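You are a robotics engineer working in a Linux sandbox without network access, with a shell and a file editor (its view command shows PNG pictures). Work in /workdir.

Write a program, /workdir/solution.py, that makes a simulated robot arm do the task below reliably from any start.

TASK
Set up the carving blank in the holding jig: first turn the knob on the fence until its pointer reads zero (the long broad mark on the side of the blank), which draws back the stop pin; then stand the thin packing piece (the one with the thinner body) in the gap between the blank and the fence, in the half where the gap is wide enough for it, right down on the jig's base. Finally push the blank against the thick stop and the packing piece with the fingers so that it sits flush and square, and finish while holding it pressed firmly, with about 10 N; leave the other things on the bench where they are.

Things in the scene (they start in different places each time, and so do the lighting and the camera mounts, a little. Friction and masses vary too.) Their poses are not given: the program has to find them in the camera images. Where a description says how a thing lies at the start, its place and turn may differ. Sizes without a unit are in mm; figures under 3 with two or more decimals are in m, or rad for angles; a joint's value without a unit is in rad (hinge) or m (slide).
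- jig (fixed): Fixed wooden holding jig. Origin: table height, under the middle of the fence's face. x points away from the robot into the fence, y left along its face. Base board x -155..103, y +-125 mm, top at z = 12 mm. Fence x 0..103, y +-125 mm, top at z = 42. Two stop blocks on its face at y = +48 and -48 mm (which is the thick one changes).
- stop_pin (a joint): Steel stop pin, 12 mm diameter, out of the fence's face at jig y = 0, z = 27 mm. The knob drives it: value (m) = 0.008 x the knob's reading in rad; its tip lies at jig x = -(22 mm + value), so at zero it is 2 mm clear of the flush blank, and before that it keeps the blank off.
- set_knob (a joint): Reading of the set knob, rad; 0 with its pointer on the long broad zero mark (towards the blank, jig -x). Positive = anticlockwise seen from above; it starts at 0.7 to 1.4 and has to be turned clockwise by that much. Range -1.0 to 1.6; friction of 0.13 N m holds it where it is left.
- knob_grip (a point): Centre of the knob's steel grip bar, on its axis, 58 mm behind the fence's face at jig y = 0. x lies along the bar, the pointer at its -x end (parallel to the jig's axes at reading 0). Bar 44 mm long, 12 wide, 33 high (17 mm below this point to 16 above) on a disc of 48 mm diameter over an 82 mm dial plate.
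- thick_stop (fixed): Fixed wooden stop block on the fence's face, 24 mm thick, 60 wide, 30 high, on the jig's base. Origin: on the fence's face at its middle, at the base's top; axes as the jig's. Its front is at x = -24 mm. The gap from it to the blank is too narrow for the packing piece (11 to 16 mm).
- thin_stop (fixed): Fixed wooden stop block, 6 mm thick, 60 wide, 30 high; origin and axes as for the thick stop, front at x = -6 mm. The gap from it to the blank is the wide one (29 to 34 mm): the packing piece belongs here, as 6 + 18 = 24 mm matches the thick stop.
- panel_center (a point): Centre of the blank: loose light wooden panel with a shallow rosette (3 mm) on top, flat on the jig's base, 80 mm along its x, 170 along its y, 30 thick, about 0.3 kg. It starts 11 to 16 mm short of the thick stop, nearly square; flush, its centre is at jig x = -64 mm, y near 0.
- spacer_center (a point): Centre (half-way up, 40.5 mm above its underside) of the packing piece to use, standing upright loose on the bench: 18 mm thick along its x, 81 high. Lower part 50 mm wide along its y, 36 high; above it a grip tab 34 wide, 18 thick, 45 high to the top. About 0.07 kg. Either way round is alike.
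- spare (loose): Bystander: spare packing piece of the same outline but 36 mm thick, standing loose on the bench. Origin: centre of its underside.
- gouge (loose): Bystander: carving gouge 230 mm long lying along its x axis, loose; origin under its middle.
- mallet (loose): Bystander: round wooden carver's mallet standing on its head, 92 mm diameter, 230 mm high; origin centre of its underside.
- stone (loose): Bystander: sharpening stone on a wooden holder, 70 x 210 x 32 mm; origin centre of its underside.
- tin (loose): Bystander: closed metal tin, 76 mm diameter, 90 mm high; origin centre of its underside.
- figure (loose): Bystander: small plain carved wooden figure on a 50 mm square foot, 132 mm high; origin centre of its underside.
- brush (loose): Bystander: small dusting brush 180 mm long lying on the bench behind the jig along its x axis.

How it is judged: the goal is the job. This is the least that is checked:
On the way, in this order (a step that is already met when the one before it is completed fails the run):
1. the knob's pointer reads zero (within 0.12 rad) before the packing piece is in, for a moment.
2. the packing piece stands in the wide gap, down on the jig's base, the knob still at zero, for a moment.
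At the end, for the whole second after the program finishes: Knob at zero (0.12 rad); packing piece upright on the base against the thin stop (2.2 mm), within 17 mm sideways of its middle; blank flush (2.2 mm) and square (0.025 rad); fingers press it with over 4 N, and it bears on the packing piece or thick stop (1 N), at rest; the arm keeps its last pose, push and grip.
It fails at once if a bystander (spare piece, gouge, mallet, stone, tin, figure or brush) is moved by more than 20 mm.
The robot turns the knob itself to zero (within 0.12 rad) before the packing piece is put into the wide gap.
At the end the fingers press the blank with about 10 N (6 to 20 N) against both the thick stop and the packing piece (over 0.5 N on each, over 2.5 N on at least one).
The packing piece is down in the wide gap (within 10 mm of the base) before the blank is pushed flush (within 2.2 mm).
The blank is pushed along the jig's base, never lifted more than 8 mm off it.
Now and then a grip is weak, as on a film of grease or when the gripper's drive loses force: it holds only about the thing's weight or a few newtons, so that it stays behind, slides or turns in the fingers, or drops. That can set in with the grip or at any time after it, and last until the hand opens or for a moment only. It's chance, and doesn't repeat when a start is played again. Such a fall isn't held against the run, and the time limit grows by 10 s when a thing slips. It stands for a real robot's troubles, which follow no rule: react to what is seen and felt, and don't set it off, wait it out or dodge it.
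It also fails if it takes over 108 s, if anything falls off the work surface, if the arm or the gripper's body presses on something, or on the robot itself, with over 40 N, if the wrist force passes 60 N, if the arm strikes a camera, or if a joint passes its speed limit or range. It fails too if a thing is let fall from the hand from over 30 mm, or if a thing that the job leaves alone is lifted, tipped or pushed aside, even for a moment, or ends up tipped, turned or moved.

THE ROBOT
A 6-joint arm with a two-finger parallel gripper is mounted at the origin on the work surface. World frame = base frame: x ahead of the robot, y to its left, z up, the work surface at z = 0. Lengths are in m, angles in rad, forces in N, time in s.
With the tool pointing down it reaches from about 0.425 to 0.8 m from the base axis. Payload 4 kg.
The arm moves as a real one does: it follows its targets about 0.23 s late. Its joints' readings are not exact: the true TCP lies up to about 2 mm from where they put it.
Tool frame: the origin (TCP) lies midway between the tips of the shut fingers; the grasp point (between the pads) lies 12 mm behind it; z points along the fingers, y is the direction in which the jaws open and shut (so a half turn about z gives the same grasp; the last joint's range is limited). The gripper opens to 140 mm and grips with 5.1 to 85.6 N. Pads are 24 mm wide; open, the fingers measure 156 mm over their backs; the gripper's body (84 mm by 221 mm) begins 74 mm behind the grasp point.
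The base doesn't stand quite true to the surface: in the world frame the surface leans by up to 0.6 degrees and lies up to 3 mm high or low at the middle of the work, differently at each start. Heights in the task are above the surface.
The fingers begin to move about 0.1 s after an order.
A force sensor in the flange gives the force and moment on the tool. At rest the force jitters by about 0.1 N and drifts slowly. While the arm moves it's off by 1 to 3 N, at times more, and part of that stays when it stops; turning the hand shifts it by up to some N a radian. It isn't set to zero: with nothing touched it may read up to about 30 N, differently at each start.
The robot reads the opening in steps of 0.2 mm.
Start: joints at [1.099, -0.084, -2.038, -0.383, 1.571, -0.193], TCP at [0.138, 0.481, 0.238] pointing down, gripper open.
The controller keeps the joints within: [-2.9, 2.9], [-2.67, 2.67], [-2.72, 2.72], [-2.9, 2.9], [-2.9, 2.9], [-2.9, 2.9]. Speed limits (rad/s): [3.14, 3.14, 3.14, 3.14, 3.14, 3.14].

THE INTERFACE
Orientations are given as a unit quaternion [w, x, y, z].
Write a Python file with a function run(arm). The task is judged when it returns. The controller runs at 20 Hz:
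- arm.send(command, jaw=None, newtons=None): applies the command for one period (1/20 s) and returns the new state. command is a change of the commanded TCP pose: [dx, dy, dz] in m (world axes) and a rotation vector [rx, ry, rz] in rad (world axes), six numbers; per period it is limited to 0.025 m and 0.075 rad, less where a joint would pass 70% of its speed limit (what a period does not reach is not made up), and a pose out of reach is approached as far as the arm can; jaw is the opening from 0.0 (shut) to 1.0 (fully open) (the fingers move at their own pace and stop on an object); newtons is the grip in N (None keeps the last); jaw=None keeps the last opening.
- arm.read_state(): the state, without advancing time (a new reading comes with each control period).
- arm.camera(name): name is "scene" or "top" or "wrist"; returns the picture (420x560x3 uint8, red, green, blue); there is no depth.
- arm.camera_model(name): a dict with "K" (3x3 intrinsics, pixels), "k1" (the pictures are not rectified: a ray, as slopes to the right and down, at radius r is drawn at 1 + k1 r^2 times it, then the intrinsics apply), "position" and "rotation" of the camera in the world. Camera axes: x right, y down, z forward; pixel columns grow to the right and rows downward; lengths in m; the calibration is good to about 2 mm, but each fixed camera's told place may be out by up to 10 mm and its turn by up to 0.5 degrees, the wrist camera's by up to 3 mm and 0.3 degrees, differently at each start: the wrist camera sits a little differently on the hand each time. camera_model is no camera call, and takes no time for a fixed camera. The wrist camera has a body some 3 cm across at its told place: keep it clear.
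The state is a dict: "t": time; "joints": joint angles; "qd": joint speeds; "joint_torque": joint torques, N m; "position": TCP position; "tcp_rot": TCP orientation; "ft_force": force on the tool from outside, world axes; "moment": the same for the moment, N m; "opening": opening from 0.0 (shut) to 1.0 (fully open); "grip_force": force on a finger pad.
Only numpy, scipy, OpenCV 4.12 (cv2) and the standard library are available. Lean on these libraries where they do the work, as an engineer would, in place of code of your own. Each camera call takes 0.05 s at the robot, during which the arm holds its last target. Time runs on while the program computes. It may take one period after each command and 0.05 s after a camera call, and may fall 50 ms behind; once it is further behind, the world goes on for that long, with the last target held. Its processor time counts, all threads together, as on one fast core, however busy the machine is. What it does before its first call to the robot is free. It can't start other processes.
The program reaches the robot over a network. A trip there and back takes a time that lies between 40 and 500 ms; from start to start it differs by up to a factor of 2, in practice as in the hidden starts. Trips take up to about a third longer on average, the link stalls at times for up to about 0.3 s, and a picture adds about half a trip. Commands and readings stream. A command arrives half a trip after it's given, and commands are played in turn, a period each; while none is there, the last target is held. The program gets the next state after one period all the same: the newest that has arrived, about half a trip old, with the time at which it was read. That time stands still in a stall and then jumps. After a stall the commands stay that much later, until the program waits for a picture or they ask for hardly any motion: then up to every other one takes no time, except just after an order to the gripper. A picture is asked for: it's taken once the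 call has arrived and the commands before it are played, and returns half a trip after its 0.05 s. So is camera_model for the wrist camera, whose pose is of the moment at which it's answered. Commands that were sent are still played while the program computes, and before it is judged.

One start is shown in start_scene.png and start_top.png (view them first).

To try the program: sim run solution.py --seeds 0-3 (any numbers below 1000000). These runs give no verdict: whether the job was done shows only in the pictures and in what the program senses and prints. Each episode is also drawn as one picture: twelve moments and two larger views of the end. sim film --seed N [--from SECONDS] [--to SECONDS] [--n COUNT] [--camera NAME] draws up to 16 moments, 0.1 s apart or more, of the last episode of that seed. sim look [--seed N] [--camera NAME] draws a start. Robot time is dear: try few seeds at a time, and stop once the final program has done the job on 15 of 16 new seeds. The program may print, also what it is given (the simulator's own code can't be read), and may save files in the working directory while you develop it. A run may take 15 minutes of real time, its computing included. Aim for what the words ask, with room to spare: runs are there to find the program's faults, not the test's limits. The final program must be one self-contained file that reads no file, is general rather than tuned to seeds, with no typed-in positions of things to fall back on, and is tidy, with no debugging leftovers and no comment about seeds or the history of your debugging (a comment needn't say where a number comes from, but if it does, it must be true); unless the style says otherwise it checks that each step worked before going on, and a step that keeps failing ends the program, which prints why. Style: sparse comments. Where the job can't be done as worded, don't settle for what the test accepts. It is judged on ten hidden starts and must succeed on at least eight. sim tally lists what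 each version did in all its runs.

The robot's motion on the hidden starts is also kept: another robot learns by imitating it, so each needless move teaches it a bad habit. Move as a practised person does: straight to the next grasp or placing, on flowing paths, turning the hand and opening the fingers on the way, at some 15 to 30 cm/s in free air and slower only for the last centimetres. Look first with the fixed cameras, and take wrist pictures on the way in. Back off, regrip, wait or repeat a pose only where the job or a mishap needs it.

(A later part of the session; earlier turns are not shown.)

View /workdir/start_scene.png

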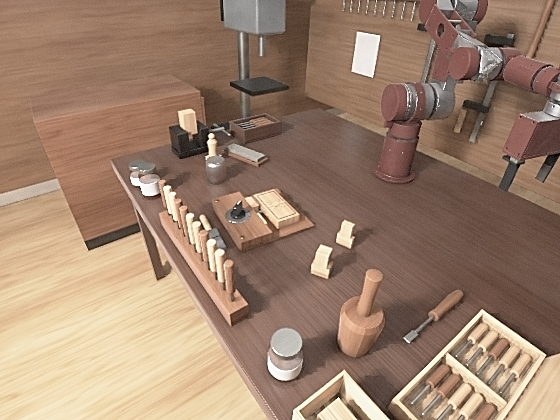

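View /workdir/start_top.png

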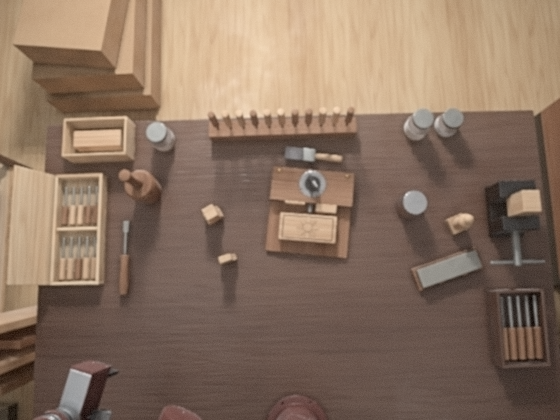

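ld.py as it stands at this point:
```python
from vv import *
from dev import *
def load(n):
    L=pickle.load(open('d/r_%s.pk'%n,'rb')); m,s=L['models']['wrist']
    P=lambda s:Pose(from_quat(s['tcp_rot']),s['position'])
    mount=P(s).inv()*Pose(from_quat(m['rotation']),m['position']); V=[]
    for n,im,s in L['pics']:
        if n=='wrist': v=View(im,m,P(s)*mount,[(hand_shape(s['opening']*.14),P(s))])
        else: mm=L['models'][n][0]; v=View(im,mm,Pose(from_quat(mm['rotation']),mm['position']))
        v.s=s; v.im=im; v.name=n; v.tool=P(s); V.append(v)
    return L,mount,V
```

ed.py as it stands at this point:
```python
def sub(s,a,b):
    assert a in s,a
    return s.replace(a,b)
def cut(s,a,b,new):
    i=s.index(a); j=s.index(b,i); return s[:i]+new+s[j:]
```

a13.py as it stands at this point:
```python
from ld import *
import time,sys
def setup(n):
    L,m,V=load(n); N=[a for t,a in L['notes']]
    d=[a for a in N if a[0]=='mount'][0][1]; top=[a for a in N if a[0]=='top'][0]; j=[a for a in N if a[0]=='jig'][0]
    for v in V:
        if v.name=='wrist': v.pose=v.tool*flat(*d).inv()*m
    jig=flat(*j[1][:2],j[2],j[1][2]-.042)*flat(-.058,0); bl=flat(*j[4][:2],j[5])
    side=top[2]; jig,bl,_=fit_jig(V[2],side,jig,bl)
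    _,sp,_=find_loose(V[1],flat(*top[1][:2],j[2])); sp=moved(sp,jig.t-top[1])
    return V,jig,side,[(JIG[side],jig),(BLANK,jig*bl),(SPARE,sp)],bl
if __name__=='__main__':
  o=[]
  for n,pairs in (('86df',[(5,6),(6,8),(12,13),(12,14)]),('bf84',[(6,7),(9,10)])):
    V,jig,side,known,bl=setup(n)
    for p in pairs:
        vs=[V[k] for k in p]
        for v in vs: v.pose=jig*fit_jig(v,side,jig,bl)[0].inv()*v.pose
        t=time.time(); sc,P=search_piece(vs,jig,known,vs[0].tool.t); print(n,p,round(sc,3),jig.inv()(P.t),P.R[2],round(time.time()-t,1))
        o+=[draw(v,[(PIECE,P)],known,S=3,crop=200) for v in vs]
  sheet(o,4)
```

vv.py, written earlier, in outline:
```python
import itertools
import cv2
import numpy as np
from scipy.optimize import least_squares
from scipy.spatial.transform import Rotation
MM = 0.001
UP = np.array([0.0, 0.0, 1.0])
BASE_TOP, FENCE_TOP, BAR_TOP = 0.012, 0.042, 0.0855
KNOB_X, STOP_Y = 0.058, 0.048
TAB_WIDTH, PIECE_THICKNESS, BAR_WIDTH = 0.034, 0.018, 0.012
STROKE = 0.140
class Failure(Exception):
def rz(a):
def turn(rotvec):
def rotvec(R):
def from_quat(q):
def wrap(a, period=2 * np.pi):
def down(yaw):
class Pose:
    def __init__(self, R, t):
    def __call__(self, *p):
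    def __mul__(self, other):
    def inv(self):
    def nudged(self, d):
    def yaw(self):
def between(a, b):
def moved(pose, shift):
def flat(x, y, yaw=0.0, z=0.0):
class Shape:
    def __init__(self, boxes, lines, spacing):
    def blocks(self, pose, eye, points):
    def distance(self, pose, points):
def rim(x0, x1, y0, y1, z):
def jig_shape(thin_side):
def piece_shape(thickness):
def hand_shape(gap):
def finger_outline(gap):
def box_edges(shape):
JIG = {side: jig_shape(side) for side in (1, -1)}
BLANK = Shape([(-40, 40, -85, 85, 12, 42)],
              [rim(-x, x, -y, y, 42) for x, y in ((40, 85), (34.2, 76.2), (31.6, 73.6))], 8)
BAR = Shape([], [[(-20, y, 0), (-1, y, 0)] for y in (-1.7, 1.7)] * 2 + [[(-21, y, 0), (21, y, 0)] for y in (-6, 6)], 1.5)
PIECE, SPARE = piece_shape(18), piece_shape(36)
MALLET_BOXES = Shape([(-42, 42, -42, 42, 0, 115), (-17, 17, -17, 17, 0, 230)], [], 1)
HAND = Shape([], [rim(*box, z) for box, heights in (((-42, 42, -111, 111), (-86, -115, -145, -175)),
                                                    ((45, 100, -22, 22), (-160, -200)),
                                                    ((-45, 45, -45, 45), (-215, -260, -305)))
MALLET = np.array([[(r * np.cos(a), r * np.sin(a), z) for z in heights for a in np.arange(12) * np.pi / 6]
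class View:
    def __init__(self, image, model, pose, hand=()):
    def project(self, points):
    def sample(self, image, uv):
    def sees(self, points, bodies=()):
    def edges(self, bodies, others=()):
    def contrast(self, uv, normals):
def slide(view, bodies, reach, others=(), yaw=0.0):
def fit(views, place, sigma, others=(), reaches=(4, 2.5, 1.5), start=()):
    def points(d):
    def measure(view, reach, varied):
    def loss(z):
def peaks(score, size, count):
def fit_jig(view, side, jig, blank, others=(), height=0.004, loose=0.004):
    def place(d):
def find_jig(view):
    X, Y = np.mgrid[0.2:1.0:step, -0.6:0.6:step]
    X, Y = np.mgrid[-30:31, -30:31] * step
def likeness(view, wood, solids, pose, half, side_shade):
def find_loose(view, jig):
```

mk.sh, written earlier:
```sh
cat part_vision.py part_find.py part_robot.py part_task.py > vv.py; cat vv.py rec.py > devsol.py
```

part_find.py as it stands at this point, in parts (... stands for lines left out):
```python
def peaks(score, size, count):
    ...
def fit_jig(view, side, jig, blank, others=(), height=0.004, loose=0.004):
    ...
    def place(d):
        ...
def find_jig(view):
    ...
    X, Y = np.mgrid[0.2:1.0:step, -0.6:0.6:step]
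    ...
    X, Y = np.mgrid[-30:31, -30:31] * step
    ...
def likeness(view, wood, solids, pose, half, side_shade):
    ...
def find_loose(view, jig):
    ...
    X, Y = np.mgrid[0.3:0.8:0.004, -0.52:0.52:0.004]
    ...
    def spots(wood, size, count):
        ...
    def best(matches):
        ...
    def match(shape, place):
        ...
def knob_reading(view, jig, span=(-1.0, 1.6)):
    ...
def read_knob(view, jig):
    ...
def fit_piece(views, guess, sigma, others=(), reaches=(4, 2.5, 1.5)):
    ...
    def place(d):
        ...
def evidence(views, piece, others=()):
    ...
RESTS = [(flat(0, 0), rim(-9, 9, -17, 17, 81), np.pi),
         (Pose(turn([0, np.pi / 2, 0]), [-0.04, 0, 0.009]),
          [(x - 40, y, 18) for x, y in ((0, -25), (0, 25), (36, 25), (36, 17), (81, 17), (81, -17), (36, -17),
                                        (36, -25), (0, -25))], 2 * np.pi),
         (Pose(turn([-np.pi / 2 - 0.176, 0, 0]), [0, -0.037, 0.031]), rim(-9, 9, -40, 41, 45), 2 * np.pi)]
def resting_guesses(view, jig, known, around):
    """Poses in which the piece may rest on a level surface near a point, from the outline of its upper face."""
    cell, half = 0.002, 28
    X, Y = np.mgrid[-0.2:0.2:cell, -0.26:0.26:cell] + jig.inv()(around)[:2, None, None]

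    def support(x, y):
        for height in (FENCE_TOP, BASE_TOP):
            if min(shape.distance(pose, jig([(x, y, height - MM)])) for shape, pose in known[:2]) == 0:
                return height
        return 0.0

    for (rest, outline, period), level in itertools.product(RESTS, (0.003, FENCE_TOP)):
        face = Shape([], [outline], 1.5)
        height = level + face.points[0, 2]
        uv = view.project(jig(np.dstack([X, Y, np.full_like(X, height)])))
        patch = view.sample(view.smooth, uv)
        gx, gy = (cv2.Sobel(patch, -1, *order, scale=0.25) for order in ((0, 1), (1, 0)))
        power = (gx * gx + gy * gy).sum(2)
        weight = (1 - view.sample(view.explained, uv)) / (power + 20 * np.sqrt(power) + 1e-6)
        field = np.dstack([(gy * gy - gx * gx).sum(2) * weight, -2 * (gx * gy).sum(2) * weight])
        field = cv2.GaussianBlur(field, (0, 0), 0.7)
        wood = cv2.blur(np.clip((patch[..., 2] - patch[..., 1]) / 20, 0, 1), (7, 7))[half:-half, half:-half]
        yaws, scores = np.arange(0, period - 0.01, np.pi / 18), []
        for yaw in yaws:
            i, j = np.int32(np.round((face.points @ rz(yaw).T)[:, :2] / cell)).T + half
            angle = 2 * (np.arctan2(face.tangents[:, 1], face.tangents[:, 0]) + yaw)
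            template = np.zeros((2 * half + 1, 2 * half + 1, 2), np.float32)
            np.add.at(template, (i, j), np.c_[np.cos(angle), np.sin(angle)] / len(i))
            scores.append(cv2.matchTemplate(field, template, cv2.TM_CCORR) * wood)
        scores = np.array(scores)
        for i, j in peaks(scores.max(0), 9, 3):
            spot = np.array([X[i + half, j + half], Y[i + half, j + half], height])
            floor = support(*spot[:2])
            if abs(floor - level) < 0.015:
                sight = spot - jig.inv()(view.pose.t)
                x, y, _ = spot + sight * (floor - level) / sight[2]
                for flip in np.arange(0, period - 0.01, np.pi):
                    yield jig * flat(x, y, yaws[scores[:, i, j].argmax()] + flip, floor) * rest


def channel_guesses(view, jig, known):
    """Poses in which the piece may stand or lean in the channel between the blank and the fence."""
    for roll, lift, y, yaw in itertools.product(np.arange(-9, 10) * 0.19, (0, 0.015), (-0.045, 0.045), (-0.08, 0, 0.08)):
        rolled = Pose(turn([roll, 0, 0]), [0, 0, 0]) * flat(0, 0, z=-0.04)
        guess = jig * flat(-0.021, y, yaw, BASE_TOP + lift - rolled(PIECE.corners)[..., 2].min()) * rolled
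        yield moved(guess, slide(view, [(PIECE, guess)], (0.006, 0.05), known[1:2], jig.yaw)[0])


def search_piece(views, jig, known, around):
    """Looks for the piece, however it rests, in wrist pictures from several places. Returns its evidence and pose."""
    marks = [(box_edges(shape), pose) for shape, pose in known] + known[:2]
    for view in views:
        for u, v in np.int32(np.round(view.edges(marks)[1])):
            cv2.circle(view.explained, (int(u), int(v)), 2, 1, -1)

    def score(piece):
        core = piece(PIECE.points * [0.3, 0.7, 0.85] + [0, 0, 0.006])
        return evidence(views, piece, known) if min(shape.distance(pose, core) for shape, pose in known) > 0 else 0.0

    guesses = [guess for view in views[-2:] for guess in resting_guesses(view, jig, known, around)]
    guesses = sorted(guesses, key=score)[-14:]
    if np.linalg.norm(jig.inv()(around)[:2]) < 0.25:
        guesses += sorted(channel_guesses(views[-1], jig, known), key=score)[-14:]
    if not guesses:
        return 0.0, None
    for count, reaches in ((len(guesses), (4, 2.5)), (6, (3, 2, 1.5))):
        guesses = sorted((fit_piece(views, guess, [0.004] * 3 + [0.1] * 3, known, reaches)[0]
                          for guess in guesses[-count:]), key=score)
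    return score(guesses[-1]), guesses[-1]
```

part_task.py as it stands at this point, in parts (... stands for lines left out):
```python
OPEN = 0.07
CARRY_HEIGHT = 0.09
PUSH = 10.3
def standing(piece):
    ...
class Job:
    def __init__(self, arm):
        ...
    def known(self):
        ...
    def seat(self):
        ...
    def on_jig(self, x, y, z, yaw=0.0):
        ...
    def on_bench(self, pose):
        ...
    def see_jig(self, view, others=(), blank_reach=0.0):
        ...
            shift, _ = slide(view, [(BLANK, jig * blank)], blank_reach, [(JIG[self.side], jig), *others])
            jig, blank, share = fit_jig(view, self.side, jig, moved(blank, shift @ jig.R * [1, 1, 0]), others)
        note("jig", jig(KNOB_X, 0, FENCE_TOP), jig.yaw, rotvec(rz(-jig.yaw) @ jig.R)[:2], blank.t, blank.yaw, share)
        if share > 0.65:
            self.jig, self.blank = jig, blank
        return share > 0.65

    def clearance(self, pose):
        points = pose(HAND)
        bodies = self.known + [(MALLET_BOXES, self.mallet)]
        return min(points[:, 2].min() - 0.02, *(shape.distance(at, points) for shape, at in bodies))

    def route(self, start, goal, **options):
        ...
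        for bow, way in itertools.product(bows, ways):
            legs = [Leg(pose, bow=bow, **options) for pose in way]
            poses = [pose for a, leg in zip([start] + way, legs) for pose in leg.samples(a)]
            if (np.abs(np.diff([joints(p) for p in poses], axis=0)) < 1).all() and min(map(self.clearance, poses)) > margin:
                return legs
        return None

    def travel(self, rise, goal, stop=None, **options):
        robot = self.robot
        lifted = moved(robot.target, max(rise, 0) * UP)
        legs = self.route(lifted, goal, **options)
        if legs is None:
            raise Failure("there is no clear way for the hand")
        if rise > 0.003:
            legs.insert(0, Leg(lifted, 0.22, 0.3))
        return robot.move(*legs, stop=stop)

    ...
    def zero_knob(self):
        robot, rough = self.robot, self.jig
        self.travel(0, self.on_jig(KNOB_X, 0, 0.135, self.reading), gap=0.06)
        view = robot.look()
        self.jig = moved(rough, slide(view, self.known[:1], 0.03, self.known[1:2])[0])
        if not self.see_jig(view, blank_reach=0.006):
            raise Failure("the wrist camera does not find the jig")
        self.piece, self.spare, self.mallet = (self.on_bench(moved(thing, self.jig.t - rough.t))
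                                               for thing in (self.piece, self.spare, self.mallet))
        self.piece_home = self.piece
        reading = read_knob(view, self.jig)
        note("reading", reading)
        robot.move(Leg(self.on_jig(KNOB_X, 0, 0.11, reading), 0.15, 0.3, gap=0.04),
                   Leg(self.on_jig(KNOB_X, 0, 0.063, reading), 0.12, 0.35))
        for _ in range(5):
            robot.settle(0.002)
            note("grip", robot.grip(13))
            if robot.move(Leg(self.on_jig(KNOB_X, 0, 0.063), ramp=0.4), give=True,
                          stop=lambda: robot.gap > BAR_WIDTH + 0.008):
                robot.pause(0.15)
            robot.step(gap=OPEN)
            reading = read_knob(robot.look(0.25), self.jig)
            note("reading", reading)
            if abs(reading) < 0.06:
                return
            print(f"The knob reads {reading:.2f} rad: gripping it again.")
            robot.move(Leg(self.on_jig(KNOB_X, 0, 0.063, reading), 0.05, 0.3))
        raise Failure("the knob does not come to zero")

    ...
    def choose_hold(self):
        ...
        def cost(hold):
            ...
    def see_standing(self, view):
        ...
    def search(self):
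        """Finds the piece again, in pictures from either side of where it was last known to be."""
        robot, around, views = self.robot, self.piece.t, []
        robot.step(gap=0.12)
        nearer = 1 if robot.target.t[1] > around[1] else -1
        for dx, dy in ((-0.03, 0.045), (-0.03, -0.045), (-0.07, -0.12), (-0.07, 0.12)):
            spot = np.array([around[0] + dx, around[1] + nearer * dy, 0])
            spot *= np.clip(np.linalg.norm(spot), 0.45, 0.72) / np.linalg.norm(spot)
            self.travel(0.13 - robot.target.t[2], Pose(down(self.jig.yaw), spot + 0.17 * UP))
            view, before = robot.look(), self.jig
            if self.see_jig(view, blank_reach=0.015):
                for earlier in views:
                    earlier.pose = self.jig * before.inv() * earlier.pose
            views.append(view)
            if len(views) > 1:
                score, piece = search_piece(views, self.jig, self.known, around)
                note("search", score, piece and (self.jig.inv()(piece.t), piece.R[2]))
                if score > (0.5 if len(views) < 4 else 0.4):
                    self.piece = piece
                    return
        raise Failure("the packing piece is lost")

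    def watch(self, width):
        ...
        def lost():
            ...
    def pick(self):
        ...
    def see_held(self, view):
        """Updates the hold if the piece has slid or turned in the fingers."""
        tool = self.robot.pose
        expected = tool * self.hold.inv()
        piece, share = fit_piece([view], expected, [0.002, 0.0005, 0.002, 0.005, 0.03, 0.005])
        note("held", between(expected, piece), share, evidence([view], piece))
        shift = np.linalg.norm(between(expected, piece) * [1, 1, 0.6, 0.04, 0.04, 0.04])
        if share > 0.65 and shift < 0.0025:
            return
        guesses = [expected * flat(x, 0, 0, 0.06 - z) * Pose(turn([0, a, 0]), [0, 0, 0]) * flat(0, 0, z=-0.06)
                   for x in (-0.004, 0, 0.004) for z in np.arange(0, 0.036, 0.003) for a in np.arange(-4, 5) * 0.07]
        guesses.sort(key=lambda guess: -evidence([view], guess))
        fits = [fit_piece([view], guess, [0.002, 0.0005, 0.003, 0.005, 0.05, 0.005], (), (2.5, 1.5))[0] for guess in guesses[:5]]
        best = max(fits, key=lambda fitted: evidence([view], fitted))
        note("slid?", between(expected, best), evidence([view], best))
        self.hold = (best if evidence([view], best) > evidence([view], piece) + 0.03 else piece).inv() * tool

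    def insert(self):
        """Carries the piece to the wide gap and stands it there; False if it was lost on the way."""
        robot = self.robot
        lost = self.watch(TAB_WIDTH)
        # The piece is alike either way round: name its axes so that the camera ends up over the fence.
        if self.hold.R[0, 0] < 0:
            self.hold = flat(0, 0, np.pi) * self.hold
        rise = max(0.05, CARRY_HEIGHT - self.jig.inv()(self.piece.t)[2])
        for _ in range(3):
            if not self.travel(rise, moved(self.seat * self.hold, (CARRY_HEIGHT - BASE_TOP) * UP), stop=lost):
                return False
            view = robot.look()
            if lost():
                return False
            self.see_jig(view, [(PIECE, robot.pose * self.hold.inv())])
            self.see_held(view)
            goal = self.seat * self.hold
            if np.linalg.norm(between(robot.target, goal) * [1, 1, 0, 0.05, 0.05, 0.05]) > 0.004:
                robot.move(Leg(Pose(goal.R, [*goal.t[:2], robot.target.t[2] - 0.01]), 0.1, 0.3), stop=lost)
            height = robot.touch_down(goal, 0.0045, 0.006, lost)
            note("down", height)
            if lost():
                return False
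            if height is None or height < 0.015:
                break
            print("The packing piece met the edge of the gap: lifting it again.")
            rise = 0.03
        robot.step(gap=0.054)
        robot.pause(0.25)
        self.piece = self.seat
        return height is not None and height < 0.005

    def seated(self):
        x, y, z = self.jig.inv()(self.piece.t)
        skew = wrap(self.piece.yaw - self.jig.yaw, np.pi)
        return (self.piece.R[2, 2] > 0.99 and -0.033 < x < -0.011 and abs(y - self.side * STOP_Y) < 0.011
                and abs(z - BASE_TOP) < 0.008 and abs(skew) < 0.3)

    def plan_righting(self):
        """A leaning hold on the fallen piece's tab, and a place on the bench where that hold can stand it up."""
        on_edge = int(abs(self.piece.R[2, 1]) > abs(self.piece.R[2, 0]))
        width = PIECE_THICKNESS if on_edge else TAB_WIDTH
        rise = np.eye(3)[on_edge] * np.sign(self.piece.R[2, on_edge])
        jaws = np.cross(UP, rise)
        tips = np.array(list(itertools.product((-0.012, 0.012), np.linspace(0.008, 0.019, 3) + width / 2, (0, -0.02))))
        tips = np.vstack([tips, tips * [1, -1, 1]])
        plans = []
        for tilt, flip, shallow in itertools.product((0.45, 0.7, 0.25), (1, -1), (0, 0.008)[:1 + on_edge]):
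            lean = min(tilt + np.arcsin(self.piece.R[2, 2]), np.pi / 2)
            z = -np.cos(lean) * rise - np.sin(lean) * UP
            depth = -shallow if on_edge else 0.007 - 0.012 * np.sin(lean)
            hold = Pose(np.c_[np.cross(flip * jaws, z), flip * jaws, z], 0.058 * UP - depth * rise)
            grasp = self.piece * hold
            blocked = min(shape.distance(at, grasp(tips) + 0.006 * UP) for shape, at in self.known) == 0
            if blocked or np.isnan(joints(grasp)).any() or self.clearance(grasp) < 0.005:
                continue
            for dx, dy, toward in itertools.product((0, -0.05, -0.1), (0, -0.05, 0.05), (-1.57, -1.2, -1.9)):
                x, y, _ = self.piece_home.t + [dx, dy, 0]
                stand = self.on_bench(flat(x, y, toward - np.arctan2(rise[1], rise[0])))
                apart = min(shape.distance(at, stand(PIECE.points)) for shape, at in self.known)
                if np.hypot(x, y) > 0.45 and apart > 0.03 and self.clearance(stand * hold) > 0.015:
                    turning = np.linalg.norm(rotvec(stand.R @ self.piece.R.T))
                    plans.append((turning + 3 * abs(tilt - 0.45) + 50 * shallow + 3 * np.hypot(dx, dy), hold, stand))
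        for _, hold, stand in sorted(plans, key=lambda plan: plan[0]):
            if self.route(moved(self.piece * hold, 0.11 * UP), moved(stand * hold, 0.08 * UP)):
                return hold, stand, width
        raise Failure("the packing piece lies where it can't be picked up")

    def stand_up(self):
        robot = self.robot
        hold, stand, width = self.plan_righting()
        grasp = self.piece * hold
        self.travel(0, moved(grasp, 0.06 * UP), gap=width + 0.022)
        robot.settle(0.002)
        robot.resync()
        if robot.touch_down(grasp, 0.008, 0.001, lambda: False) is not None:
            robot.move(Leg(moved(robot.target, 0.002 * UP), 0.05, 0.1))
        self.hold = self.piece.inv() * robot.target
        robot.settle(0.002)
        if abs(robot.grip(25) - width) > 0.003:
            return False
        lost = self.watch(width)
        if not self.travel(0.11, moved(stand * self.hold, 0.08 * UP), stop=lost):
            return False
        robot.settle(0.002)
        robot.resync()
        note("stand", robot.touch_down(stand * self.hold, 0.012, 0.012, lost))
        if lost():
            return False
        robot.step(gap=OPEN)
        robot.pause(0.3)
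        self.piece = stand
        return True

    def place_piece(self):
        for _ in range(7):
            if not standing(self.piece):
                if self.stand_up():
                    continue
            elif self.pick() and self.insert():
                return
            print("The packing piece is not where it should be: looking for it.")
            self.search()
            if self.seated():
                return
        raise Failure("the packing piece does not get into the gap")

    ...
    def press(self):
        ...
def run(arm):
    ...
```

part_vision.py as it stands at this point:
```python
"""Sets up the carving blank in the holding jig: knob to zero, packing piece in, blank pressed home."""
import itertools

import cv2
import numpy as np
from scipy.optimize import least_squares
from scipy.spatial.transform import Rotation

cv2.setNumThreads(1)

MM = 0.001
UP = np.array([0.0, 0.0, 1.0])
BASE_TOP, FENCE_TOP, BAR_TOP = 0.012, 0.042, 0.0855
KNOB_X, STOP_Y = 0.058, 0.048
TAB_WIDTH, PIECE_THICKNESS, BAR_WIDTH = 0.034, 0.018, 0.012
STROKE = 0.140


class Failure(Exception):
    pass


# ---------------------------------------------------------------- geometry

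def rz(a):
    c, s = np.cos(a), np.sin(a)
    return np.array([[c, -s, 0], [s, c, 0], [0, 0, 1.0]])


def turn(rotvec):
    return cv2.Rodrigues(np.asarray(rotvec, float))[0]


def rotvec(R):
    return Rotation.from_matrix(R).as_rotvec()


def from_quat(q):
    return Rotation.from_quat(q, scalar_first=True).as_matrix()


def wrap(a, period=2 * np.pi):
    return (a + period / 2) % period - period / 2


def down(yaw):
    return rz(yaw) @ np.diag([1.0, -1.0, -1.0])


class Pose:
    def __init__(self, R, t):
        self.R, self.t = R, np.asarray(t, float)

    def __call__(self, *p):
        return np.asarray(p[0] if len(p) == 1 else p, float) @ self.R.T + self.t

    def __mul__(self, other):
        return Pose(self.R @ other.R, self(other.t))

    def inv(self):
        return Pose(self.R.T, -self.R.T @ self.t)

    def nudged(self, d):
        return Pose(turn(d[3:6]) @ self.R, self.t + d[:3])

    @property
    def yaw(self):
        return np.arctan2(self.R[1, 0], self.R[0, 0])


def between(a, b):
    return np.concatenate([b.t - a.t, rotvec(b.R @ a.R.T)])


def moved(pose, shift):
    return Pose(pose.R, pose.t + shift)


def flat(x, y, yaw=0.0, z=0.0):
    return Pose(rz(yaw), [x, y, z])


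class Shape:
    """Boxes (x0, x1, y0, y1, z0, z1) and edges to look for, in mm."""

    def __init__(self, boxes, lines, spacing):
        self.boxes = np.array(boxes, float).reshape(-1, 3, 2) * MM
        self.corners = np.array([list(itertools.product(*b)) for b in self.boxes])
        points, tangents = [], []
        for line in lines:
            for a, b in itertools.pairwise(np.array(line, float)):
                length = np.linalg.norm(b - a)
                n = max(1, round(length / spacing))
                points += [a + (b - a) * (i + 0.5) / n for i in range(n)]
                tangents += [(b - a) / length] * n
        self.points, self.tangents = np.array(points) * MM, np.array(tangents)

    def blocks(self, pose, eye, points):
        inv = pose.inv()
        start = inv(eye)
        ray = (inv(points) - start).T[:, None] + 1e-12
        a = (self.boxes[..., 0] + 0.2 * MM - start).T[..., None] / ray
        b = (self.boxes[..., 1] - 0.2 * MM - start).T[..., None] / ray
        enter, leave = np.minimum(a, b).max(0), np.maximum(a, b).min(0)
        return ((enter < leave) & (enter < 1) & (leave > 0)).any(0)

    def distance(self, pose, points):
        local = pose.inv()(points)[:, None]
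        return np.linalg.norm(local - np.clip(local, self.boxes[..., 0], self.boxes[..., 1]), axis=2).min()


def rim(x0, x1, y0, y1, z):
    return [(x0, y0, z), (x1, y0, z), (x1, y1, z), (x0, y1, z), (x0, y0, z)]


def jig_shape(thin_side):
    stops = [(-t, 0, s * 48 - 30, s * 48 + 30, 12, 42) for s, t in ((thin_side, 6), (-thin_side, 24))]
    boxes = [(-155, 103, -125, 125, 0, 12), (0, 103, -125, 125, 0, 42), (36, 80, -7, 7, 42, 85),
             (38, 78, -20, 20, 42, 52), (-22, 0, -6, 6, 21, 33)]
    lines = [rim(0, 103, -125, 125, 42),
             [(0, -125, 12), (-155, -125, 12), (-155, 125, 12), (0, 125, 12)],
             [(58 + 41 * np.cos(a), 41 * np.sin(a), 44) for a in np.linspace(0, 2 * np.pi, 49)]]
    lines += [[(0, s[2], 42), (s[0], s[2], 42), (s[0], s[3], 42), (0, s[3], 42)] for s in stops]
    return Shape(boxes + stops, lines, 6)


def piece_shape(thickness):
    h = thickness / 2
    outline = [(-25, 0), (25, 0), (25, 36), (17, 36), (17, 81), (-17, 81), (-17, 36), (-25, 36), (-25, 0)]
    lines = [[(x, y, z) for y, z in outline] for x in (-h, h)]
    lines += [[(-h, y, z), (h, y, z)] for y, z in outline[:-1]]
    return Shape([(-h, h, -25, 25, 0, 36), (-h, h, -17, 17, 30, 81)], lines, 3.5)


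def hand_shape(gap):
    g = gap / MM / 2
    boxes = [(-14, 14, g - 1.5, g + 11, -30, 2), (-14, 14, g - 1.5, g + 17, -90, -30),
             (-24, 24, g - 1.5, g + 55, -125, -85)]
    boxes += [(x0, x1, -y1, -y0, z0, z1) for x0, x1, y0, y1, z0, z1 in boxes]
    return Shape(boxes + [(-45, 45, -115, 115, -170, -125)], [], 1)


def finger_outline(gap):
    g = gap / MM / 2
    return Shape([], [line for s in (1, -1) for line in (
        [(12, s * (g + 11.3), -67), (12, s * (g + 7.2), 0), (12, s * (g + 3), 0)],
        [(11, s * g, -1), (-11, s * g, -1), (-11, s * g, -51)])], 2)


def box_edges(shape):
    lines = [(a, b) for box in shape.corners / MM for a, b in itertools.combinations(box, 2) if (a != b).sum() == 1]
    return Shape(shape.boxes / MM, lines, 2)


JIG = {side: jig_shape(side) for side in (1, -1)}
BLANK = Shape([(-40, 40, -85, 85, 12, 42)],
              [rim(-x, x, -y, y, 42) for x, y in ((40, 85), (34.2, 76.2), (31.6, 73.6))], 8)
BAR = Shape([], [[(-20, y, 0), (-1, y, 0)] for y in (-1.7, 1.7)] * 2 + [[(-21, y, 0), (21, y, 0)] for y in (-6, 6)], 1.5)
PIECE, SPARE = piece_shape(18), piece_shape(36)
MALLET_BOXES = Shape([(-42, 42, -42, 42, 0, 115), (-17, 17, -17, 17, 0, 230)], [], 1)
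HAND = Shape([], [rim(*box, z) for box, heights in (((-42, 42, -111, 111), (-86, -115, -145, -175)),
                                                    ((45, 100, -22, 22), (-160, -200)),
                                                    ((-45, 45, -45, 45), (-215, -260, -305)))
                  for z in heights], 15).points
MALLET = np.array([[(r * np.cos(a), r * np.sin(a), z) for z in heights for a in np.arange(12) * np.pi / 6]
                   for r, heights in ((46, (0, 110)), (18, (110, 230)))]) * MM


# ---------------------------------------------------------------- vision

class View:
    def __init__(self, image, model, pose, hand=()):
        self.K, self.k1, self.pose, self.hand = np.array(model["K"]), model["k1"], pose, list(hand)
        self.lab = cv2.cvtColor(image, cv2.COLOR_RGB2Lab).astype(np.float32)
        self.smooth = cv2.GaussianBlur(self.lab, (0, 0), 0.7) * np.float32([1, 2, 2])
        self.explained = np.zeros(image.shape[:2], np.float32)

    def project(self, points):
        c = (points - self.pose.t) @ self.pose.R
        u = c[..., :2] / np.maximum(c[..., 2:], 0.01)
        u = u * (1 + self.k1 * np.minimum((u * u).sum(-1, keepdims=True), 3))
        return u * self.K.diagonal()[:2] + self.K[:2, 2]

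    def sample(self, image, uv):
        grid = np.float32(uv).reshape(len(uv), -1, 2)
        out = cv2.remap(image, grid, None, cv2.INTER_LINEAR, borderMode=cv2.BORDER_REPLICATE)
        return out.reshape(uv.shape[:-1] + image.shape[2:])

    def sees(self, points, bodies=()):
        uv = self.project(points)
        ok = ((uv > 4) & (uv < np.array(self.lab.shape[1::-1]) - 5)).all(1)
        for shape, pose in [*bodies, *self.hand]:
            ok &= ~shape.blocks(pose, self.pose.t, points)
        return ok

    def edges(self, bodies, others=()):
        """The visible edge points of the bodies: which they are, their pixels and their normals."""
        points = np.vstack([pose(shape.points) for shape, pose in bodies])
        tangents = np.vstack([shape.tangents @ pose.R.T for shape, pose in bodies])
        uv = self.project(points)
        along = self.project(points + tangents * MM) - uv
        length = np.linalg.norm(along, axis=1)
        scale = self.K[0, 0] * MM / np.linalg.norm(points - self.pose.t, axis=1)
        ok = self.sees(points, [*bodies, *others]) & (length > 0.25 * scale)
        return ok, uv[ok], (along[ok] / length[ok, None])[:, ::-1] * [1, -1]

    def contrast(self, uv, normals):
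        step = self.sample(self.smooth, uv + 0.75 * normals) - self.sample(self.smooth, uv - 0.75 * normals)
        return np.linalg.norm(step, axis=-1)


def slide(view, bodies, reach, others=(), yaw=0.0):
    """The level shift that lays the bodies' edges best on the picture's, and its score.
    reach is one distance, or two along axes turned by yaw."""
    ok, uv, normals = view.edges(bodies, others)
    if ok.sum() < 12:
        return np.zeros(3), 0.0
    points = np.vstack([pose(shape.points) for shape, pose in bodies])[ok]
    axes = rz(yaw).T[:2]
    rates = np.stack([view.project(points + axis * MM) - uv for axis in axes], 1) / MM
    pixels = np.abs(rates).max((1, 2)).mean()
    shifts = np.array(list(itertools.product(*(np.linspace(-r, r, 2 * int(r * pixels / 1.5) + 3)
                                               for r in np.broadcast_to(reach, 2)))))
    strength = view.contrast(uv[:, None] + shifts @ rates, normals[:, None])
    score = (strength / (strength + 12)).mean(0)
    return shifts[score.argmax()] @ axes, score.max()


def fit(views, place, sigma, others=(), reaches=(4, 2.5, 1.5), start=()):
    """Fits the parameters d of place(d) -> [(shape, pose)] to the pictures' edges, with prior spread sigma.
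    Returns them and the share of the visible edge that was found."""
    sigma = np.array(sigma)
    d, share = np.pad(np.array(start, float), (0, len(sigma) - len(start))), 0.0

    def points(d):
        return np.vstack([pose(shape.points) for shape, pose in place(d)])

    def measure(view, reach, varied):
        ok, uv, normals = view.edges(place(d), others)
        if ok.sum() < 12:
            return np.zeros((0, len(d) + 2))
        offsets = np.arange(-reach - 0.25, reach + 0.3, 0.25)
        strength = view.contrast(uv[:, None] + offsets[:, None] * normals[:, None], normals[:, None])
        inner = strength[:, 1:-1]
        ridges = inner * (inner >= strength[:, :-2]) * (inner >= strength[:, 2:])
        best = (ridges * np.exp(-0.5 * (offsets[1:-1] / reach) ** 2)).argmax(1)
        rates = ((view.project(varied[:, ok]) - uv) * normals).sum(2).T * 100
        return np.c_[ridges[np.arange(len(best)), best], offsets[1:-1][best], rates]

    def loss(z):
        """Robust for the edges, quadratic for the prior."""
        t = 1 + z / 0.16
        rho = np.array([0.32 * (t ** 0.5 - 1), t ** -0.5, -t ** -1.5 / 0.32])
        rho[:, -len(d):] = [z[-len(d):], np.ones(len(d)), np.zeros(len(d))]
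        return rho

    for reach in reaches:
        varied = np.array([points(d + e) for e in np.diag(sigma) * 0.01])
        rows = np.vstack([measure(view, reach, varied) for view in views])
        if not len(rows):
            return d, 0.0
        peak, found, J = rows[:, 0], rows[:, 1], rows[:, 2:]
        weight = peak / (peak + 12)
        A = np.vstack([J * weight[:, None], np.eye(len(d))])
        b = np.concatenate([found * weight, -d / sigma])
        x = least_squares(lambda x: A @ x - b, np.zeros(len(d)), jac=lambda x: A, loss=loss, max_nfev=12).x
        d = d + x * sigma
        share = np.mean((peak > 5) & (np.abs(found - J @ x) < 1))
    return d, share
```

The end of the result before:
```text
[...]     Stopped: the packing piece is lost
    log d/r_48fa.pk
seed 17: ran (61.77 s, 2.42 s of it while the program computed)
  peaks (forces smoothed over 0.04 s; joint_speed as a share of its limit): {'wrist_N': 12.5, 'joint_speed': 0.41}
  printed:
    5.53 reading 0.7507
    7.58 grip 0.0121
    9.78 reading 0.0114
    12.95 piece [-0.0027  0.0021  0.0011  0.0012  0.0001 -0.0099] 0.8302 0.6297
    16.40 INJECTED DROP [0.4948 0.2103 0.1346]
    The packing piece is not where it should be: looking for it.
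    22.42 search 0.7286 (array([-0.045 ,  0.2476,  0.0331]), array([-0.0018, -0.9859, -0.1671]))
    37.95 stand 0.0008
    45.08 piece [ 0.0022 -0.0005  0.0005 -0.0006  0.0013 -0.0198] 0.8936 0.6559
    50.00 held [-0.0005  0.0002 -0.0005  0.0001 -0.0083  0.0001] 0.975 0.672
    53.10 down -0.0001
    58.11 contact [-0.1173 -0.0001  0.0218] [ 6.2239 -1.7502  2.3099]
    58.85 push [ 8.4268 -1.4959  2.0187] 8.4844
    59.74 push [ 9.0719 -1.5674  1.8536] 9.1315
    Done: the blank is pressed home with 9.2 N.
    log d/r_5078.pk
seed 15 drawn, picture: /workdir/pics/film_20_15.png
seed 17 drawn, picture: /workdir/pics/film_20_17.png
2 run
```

```bash
cd /workdir; python3 -c "
from ld import *
o=[]
for n,k in (('421b',2),('48fa',4)):
  L,m,V=load(n); o+=[v.im[...,::-1] for v in V[-k:]]
sheet(o,3)
for n in ('6034','d40b','3889','86df','19b2'):
  L,m,V=load(n); t=V[2].s['t']; c=[s for s in L['steps'] if s[2]['t']<t][-1][0]; print((V[2].s['position']-c[:3]-HOME)*1e3,V[2].s['qd'])
"
```

View /workdir/m.png

```text
[-0.2819 -0.1627  0.3374] [-0.0034 -0.0003  0.0069  0.0004 -0.0015 -0.0006]
[-0.4861  0.3901  0.3043] [-0.0015  0.0052  0.0128  0.0075  0.     -0.001 ]
[-0.2741 -0.4326  0.143 ] [-0.0039  0.0014  0.006   0.0008 -0.0009 -0.0002]
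[-0.491   0.6737  0.5177] [-0.0039  0.0045  0.013   0.0048  0.0001 -0.0043]
[-0.0893 -0.2856  0.5876] [-0.0018  0.0037  0.0043 -0.0007 -0.0004 -0.    ]
```

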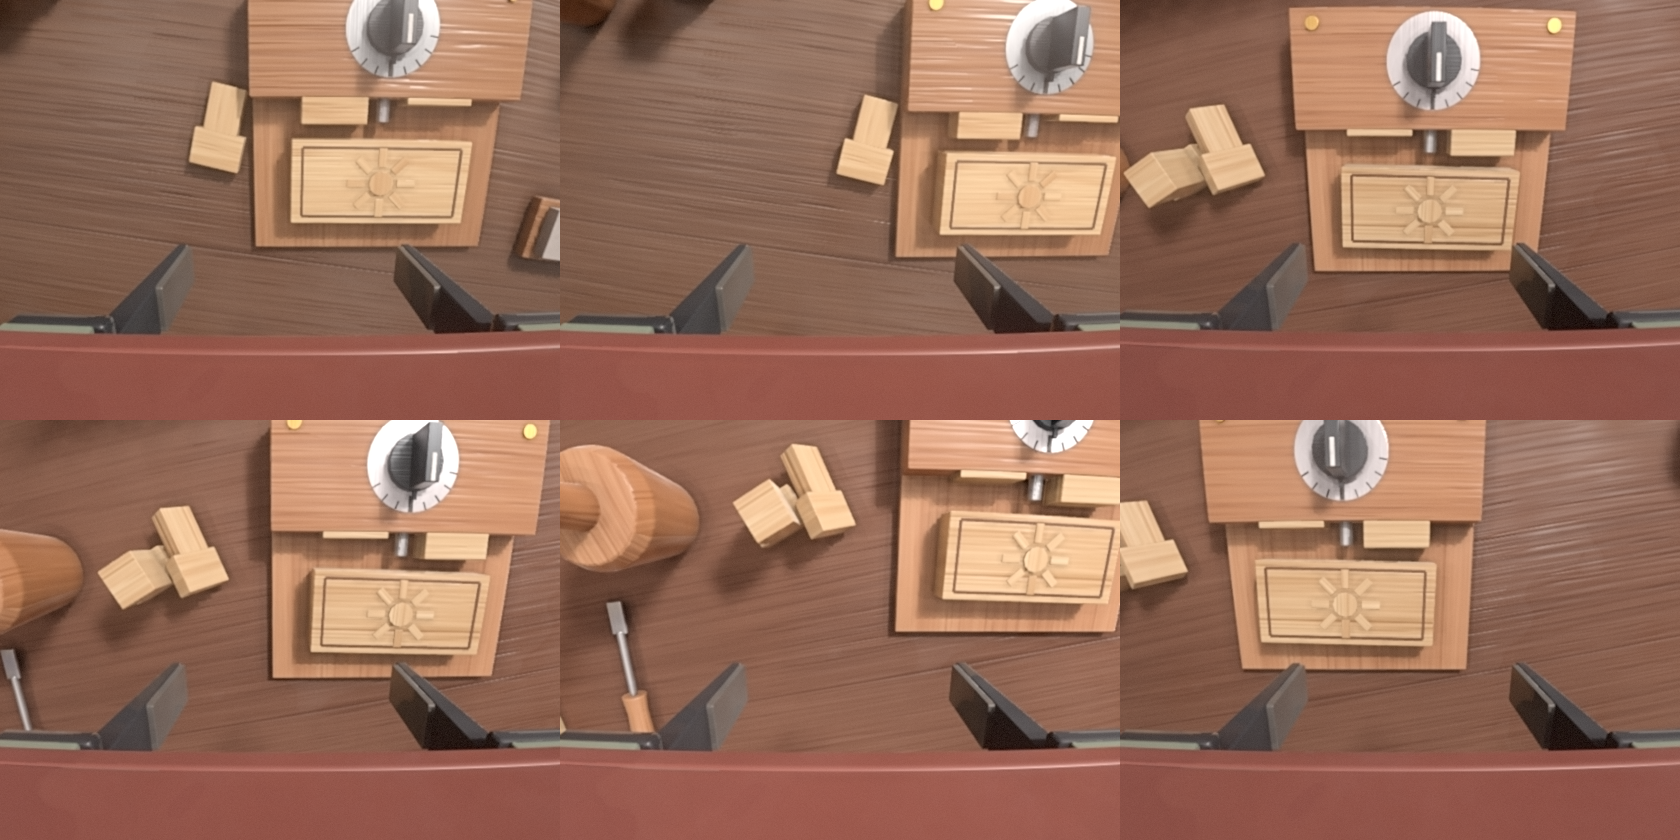

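```bash
cd /workdir; python3 - <<'E'
from ed import *
s=open('part_find.py').read()
s=sub(s,'''            floor = support(*spot[:2])
            if abs(floor - level) < 0.015:
                sight = spot - jig.inv()(view.pose.t)
                x, y, _ = spot + sight * (floor - level) / sight[2]
                for flip in np.arange(0, period - 0.01, np.pi):
                    yield jig * flat(x, y, yaws[scores[:, i, j].argmax()] + flip, floor) * rest
''','''            sight, floor = spot - jig.inv()(view.pose.t), support(*spot[:2])
            ways = [(floor, (0, 0, 0))] if abs(floor - level) < 0.015 else []
            if period > np.pi and i == best[0] and j == best[1]:
                ways += [(max(floor, level) + lift, np.multiply(tilt, sign)) for sign in (1, -1)
                         for lift, tilt in ((0.008, (0.3, 0, 0)), (0.015, (0.7, 0, 0)), (0.008, (0, 0.2, 0)), (0.018, (0, 0.5, 0)))]
            for (z, tilt), flip in itertools.product(ways, np.arange(0, period - 0.01, np.pi)):
                x, y, _ = spot + sight * (z - level) / sight[2]
                yaw = yaws[scores[:, i, j].argmax()] + flip
                yield jig * flat(x, y, yaw, z + height - level) * turned(tilt) * flat(0, 0, z=level - height) * rest
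''')
s=sub(s,"        for i, j in peaks(scores.max(0), 9, 3):\n","        for rank, (i, j) in enumerate(peaks(scores.max(0), 9, 3)):\n")
s=sub(s,"i == best[0] and j == best[1]","rank == 0")
s=sub(s,"may rest on a level surface near a point","may rest or lean near a point")
s=sub(s,"Pose(turn([roll, 0, 0]), [0, 0, 0])","turned([roll, 0, 0])")
s=sub(s,"guesses = sorted(guesses, key=score)[-14:]","guesses = sorted(guesses, key=score)[-20:]")
s=sub(s,"known), key=score)[-14:]","known), key=score)[-10:]")
open('part_find.py','w').write(s)
s=open('part_vision.py').read()
s=sub(s,"def flat(","def turned(rotation):\n    return Pose(turn(rotation), [0, 0, 0])\n\n\ndef flat(")
open('part_vision.py','w').write(s)

s=open('part_task.py').read()
s=sub(s,"Pose(turn([0, a, 0]), [0, 0, 0])","turned([0, a, 0])")
s=cut(s,"    def clearance","    def travel",'''    def clearance(self, pose, laden=False):
        """The room around the hand's body; a laden hand also keeps from over the spare."""
        points = pose(HAND)
        room = [shape.distance(at, points) for shape, at in self.known + [(MALLET_BOXES, self.mallet)]]
        return min(*room, points[:, 2].min() - 0.02, np.hypot(*(pose.t - self.spare.t)[:2]) - 0.07 if laden else 1)

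    def route(self, start, goal, laden=False, gap=None):
        """Legs from start to goal: straight if the arm and the things around allow it, else bowed."""
        across = np.cross(goal.t - start.t, UP)
        across /= np.linalg.norm(across) + 1e-9
        ways = [[goal]]
        if np.linalg.norm(between(start, goal)[3:]) > 1:
            middle = (start.t + goal.t) / 2
            ways.append([Pose(down(np.arctan2(middle[1], middle[0])), middle), goal])
        margin = min(0.02, self.clearance(start, laden) - MM, self.clearance(goal, laden) - MM)
        bows = [0 * UP] + [size * way for size in (0.03, 0.06, 0.1) for way in (across, -across, UP)]
        for bow, way in itertools.product(bows, ways):
            legs = [Leg(pose, bow=bow, gap=gap) for pose in way]
            poses = [pose for a, leg in zip([start] + way, legs) for pose in leg.samples(a)]
            if ((np.abs(np.diff([joints(pose) for pose in poses], axis=0)) < 1).all()
                    and all(self.clearance(pose, laden) > max(margin, 0.001) for pose in poses)):
                return legs
        return self.route(start, goal, gap=gap) if laden else None

''')
s=sub(s,"def travel(self, rise, goal, stop=None, **options):","def travel(self, rise, goal, stop=None, gap=None):")
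s=sub(s,"self.route(lifted, goal, **options)","self.route(lifted, goal, stop is not None, gap)")
s=sub(s,"        view = robot.look()\n        self.jig = moved(rough","        view = robot.look(0.35)\n        self.jig = moved(rough")
s=sub(s,"if abs(reading) < 0.06:","if abs(reading) < 0.055:")
s=cut(s,"    def plan_righting","    def stand_up",'''    def holds_on_fallen(self):
        """(cost, hold, width, rights it): leaning holds on the tab that can stand the piece up,
        and upright ones that can only move it to where there is room."""
        up = self.piece.R[2]
        on_edge = int(abs(up[1]) > abs(up[0]))
        rise = np.eye(3)[on_edge] * np.sign(up[on_edge])

        def hold(jaws, z, at):
            return Pose(np.c_[np.cross(jaws, z), jaws, z], at)

        for flip in (1, -1):
            jaws = flip * np.cross(UP, rise)
            for tilt, shallow in itertools.product((0.45, 0.7, 0.25), (0, 0.008)[:1 + on_edge]):
                lean = min(tilt + np.arcsin(up[2]), np.pi / 2)
                depth = -shallow if on_edge else 0.007 - 0.012 * np.sin(lean)
                yield (3 * abs(tilt - 0.45) + 50 * shallow,
                       hold(jaws, -np.cos(lean) * rise - np.sin(lean) * UP, 0.058 * UP - depth * rise),
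                       PIECE_THICKNESS if on_edge else TAB_WIDTH, True)
            if on_edge:
                z = (up @ jaws) * jaws - up
                yield 6, hold(jaws, z / np.linalg.norm(z), 0.018 * UP + 0.006 * rise), PIECE_THICKNESS, False
            else:
                yield 6, hold(flip * UP, -rise, PIECE_HEIGHT / 2 * UP - 0.005 * rise), PIECE_HEIGHT, False
                yield 7, hold(jaws, -rise, 0.018 * UP - 0.005 * rise), PIECE_WIDTH, False

    def plan_rescue(self):
        """The best hold on the fallen piece, its width, and the pose on the bench that it is brought to."""
        plans = []
        for cost, hold, width, rights in self.holds_on_fallen():
            grasp = self.piece * hold
            tips = grasp([(x, s * (width / 2 + y), z) for x in (-0.012, 0, 0.012) for s in (1, -1)
                          for y in (0.008, 0.014, 0.021) for z in (0, -0.02)])
            blocked = min(shape.distance(at, tips + 0.006 * UP) for shape, at in self.known) == 0
            if blocked or np.isnan(joints(grasp)).any() or self.clearance(grasp) < 0.005:
                continue
            for dx, dy, toward in itertools.product((0, -0.05, -0.1), (0, -0.05, 0.05), (-1.57, -1.2, -1.9)):
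                spot = self.on_bench(flat(*self.piece_home.t[:2] + [dx, dy]))
                if rights:
                    end = spot * flat(0, 0, toward - np.arctan2(-hold.R[1, 2], -hold.R[0, 2]))
                else:
                    end = Pose(rz(-toward - np.arctan2(*self.piece.R[1::-1, 2])) @ self.piece.R, [0, 0, 0])
                    end.t = spot.t - [*end(0, 0, 0.04)[:2], end(PIECE.corners)[..., 2].min()]
                apart = min(shape.distance(at, end(PIECE.points))
                            for shape, at in self.known + [(MALLET_BOXES, self.mallet)])
                if np.hypot(*spot.t[:2]) > 0.45 and apart > 0.035 and self.clearance(end * hold) > 0.015:
                    turning = np.linalg.norm(between(self.piece, end)[3:])
                    plans.append((cost + turning + 3 * np.hypot(dx, dy), hold, width, end))
        for _, hold, width, end in sorted(plans, key=lambda plan: plan[0]):
            if self.route(moved(self.piece * hold, 0.11 * UP), moved(end * hold, 0.08 * UP)):
                return hold, width, end
        raise Failure("the packing piece lies where it can't be picked up")

''')
s=cut(s,"    def stand_up","        grasp = self.piece * hold\n        self.travel",'''    def rescue(self):
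        """Picks up the fallen piece and puts it on free bench; True if it now stands there."""
        robot = self.robot
        hold, width, end = self.plan_rescue()
''')
s=s.replace("stand * self.hold","end * self.hold").replace("        self.piece = stand\n        return True","        self.piece = end\n        return standing(end)").replace("self.stand_up()","self.rescue()")
s=sub(s,"robot.step(gap=OPEN)\n        robot.pause(0.3)","robot.step(gap=width + 0.03)\n        robot.pause(0.3)")
s=sub(s,"robot.step(gap=0.12)\n        nearer","nearer")
s=sub(s,"spot + 0.17 * UP))","spot + 0.17 * UP), gap=0.12)")
s=sub(s,"        robot, around, views = self.robot, self.piece.t, []\n","        robot, around, views = self.robot, self.piece.t, []\n        if robot.gap < TAB_WIDTH + 0.01:\n            robot.step(gap=0.054)\n            robot.pause(0.25)\n")
open('part_task.py','w').write(s)
s=open('part_vision.py').read()
s=sub(s,"TAB_WIDTH, PIECE_THICKNESS, BAR_WIDTH = 0.034, 0.018, 0.012","PIECE_THICKNESS, PIECE_WIDTH, PIECE_HEIGHT, TAB_WIDTH = 0.018, 0.05, 0.081, 0.034\nBAR_WIDTH = 0.012")
open('part_vision.py','w').write(s)
E
sh mk.sh; cat > a14.py <<'E'
from a13 import *
import vv
vv.note=lambda *a:None
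o=[]
for n,p in (('48fa',(-4,-3)),('48fa',(-4,-3,-2)),('421b',(-2,-1)),('bf84',(6,7)),('86df',(5,6)),('86df',(12,14))):
    V,jig,side,known,bl=setup(n); vs=[V[k] for k in p]
    t=time.time(); sc,P=search_piece(vs,jig,known,vs[0].tool.t); print(n,p,round(sc,3),jig.inv()(P.t),P.R[2],round(time.time()-t,1))
    o+=[draw(v,[(PIECE,P)],known,S=3,crop=200) for v in vs[:2]]
    J=Job.__new__(Job); J.jig,J.blank,J.side,J.piece,J.spare=jig,bl,side,P,known[2][1]; J.piece_home,_,J.mallet=find_loose(V[1],jig)
    if not standing(P):
      try: t=time.time(); h,w,e=J.plan_rescue(); print('  plan',w,e.t,e.R[2],(P*h).R[:,2],time.time()-t)
      except Failure as f: print('  ',f)
sheet(o,4)
E
OMP_NUM_THREADS=1 python3 a14.py
```

View /workdir/m.png

```text
48fa (-4, -3) 0.751 [-0.0539  0.1926  0.0275] [-0.6056  0.7901 -0.0949] 9.2
   the packing piece lies where it can't be picked up
48fa (-4, -3, -2) 0.412 [0.024  0.2171 0.0175] [-0.9987 -0.0272  0.0428] 9.5
  plan 0.081 [0.476  0.2558 0.0089] [-0.9987 -0.0272  0.0428] [-0.0467  0.0198 -0.9987] 0.2577648162841797
421b (-2, -1) 0.839 [-0.0661  0.1681  0.0089] [-0.9999  0.0062 -0.0131] 9.9
  plan 0.081 [0.4128 0.2112 0.0099] [-0.9999  0.0062 -0.0131] [-0.0125  0.0074 -0.9999] 0.10578608512878418
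bf84 (6, 7) 0.575 [-0.0162 -0.0164  0.0568] [-0.0055 -0.983  -0.1835] 10.7
  plan 0.018 [0.4594 0.2815 0.0005] [-0.004   0.0001  1.    ] [ 0.0798 -0.4276 -0.9004] 0.7170934677124023
86df (5, 6) 0.737 [-0.0301  0.1437  0.0278] [ 0.0071 -0.9859 -0.1669] 9.0
  plan 0.018 [ 0.4414  0.2481 -0.0002] [-0.0013 -0.0035  1.    ] [ 0.0472 -0.4325 -0.9004] 0.9681370258331299
86df (12, 14) 0.574 [-0.021   0.045   0.0134] [-0.0019 -0.0064  1.    ] 9.6
```

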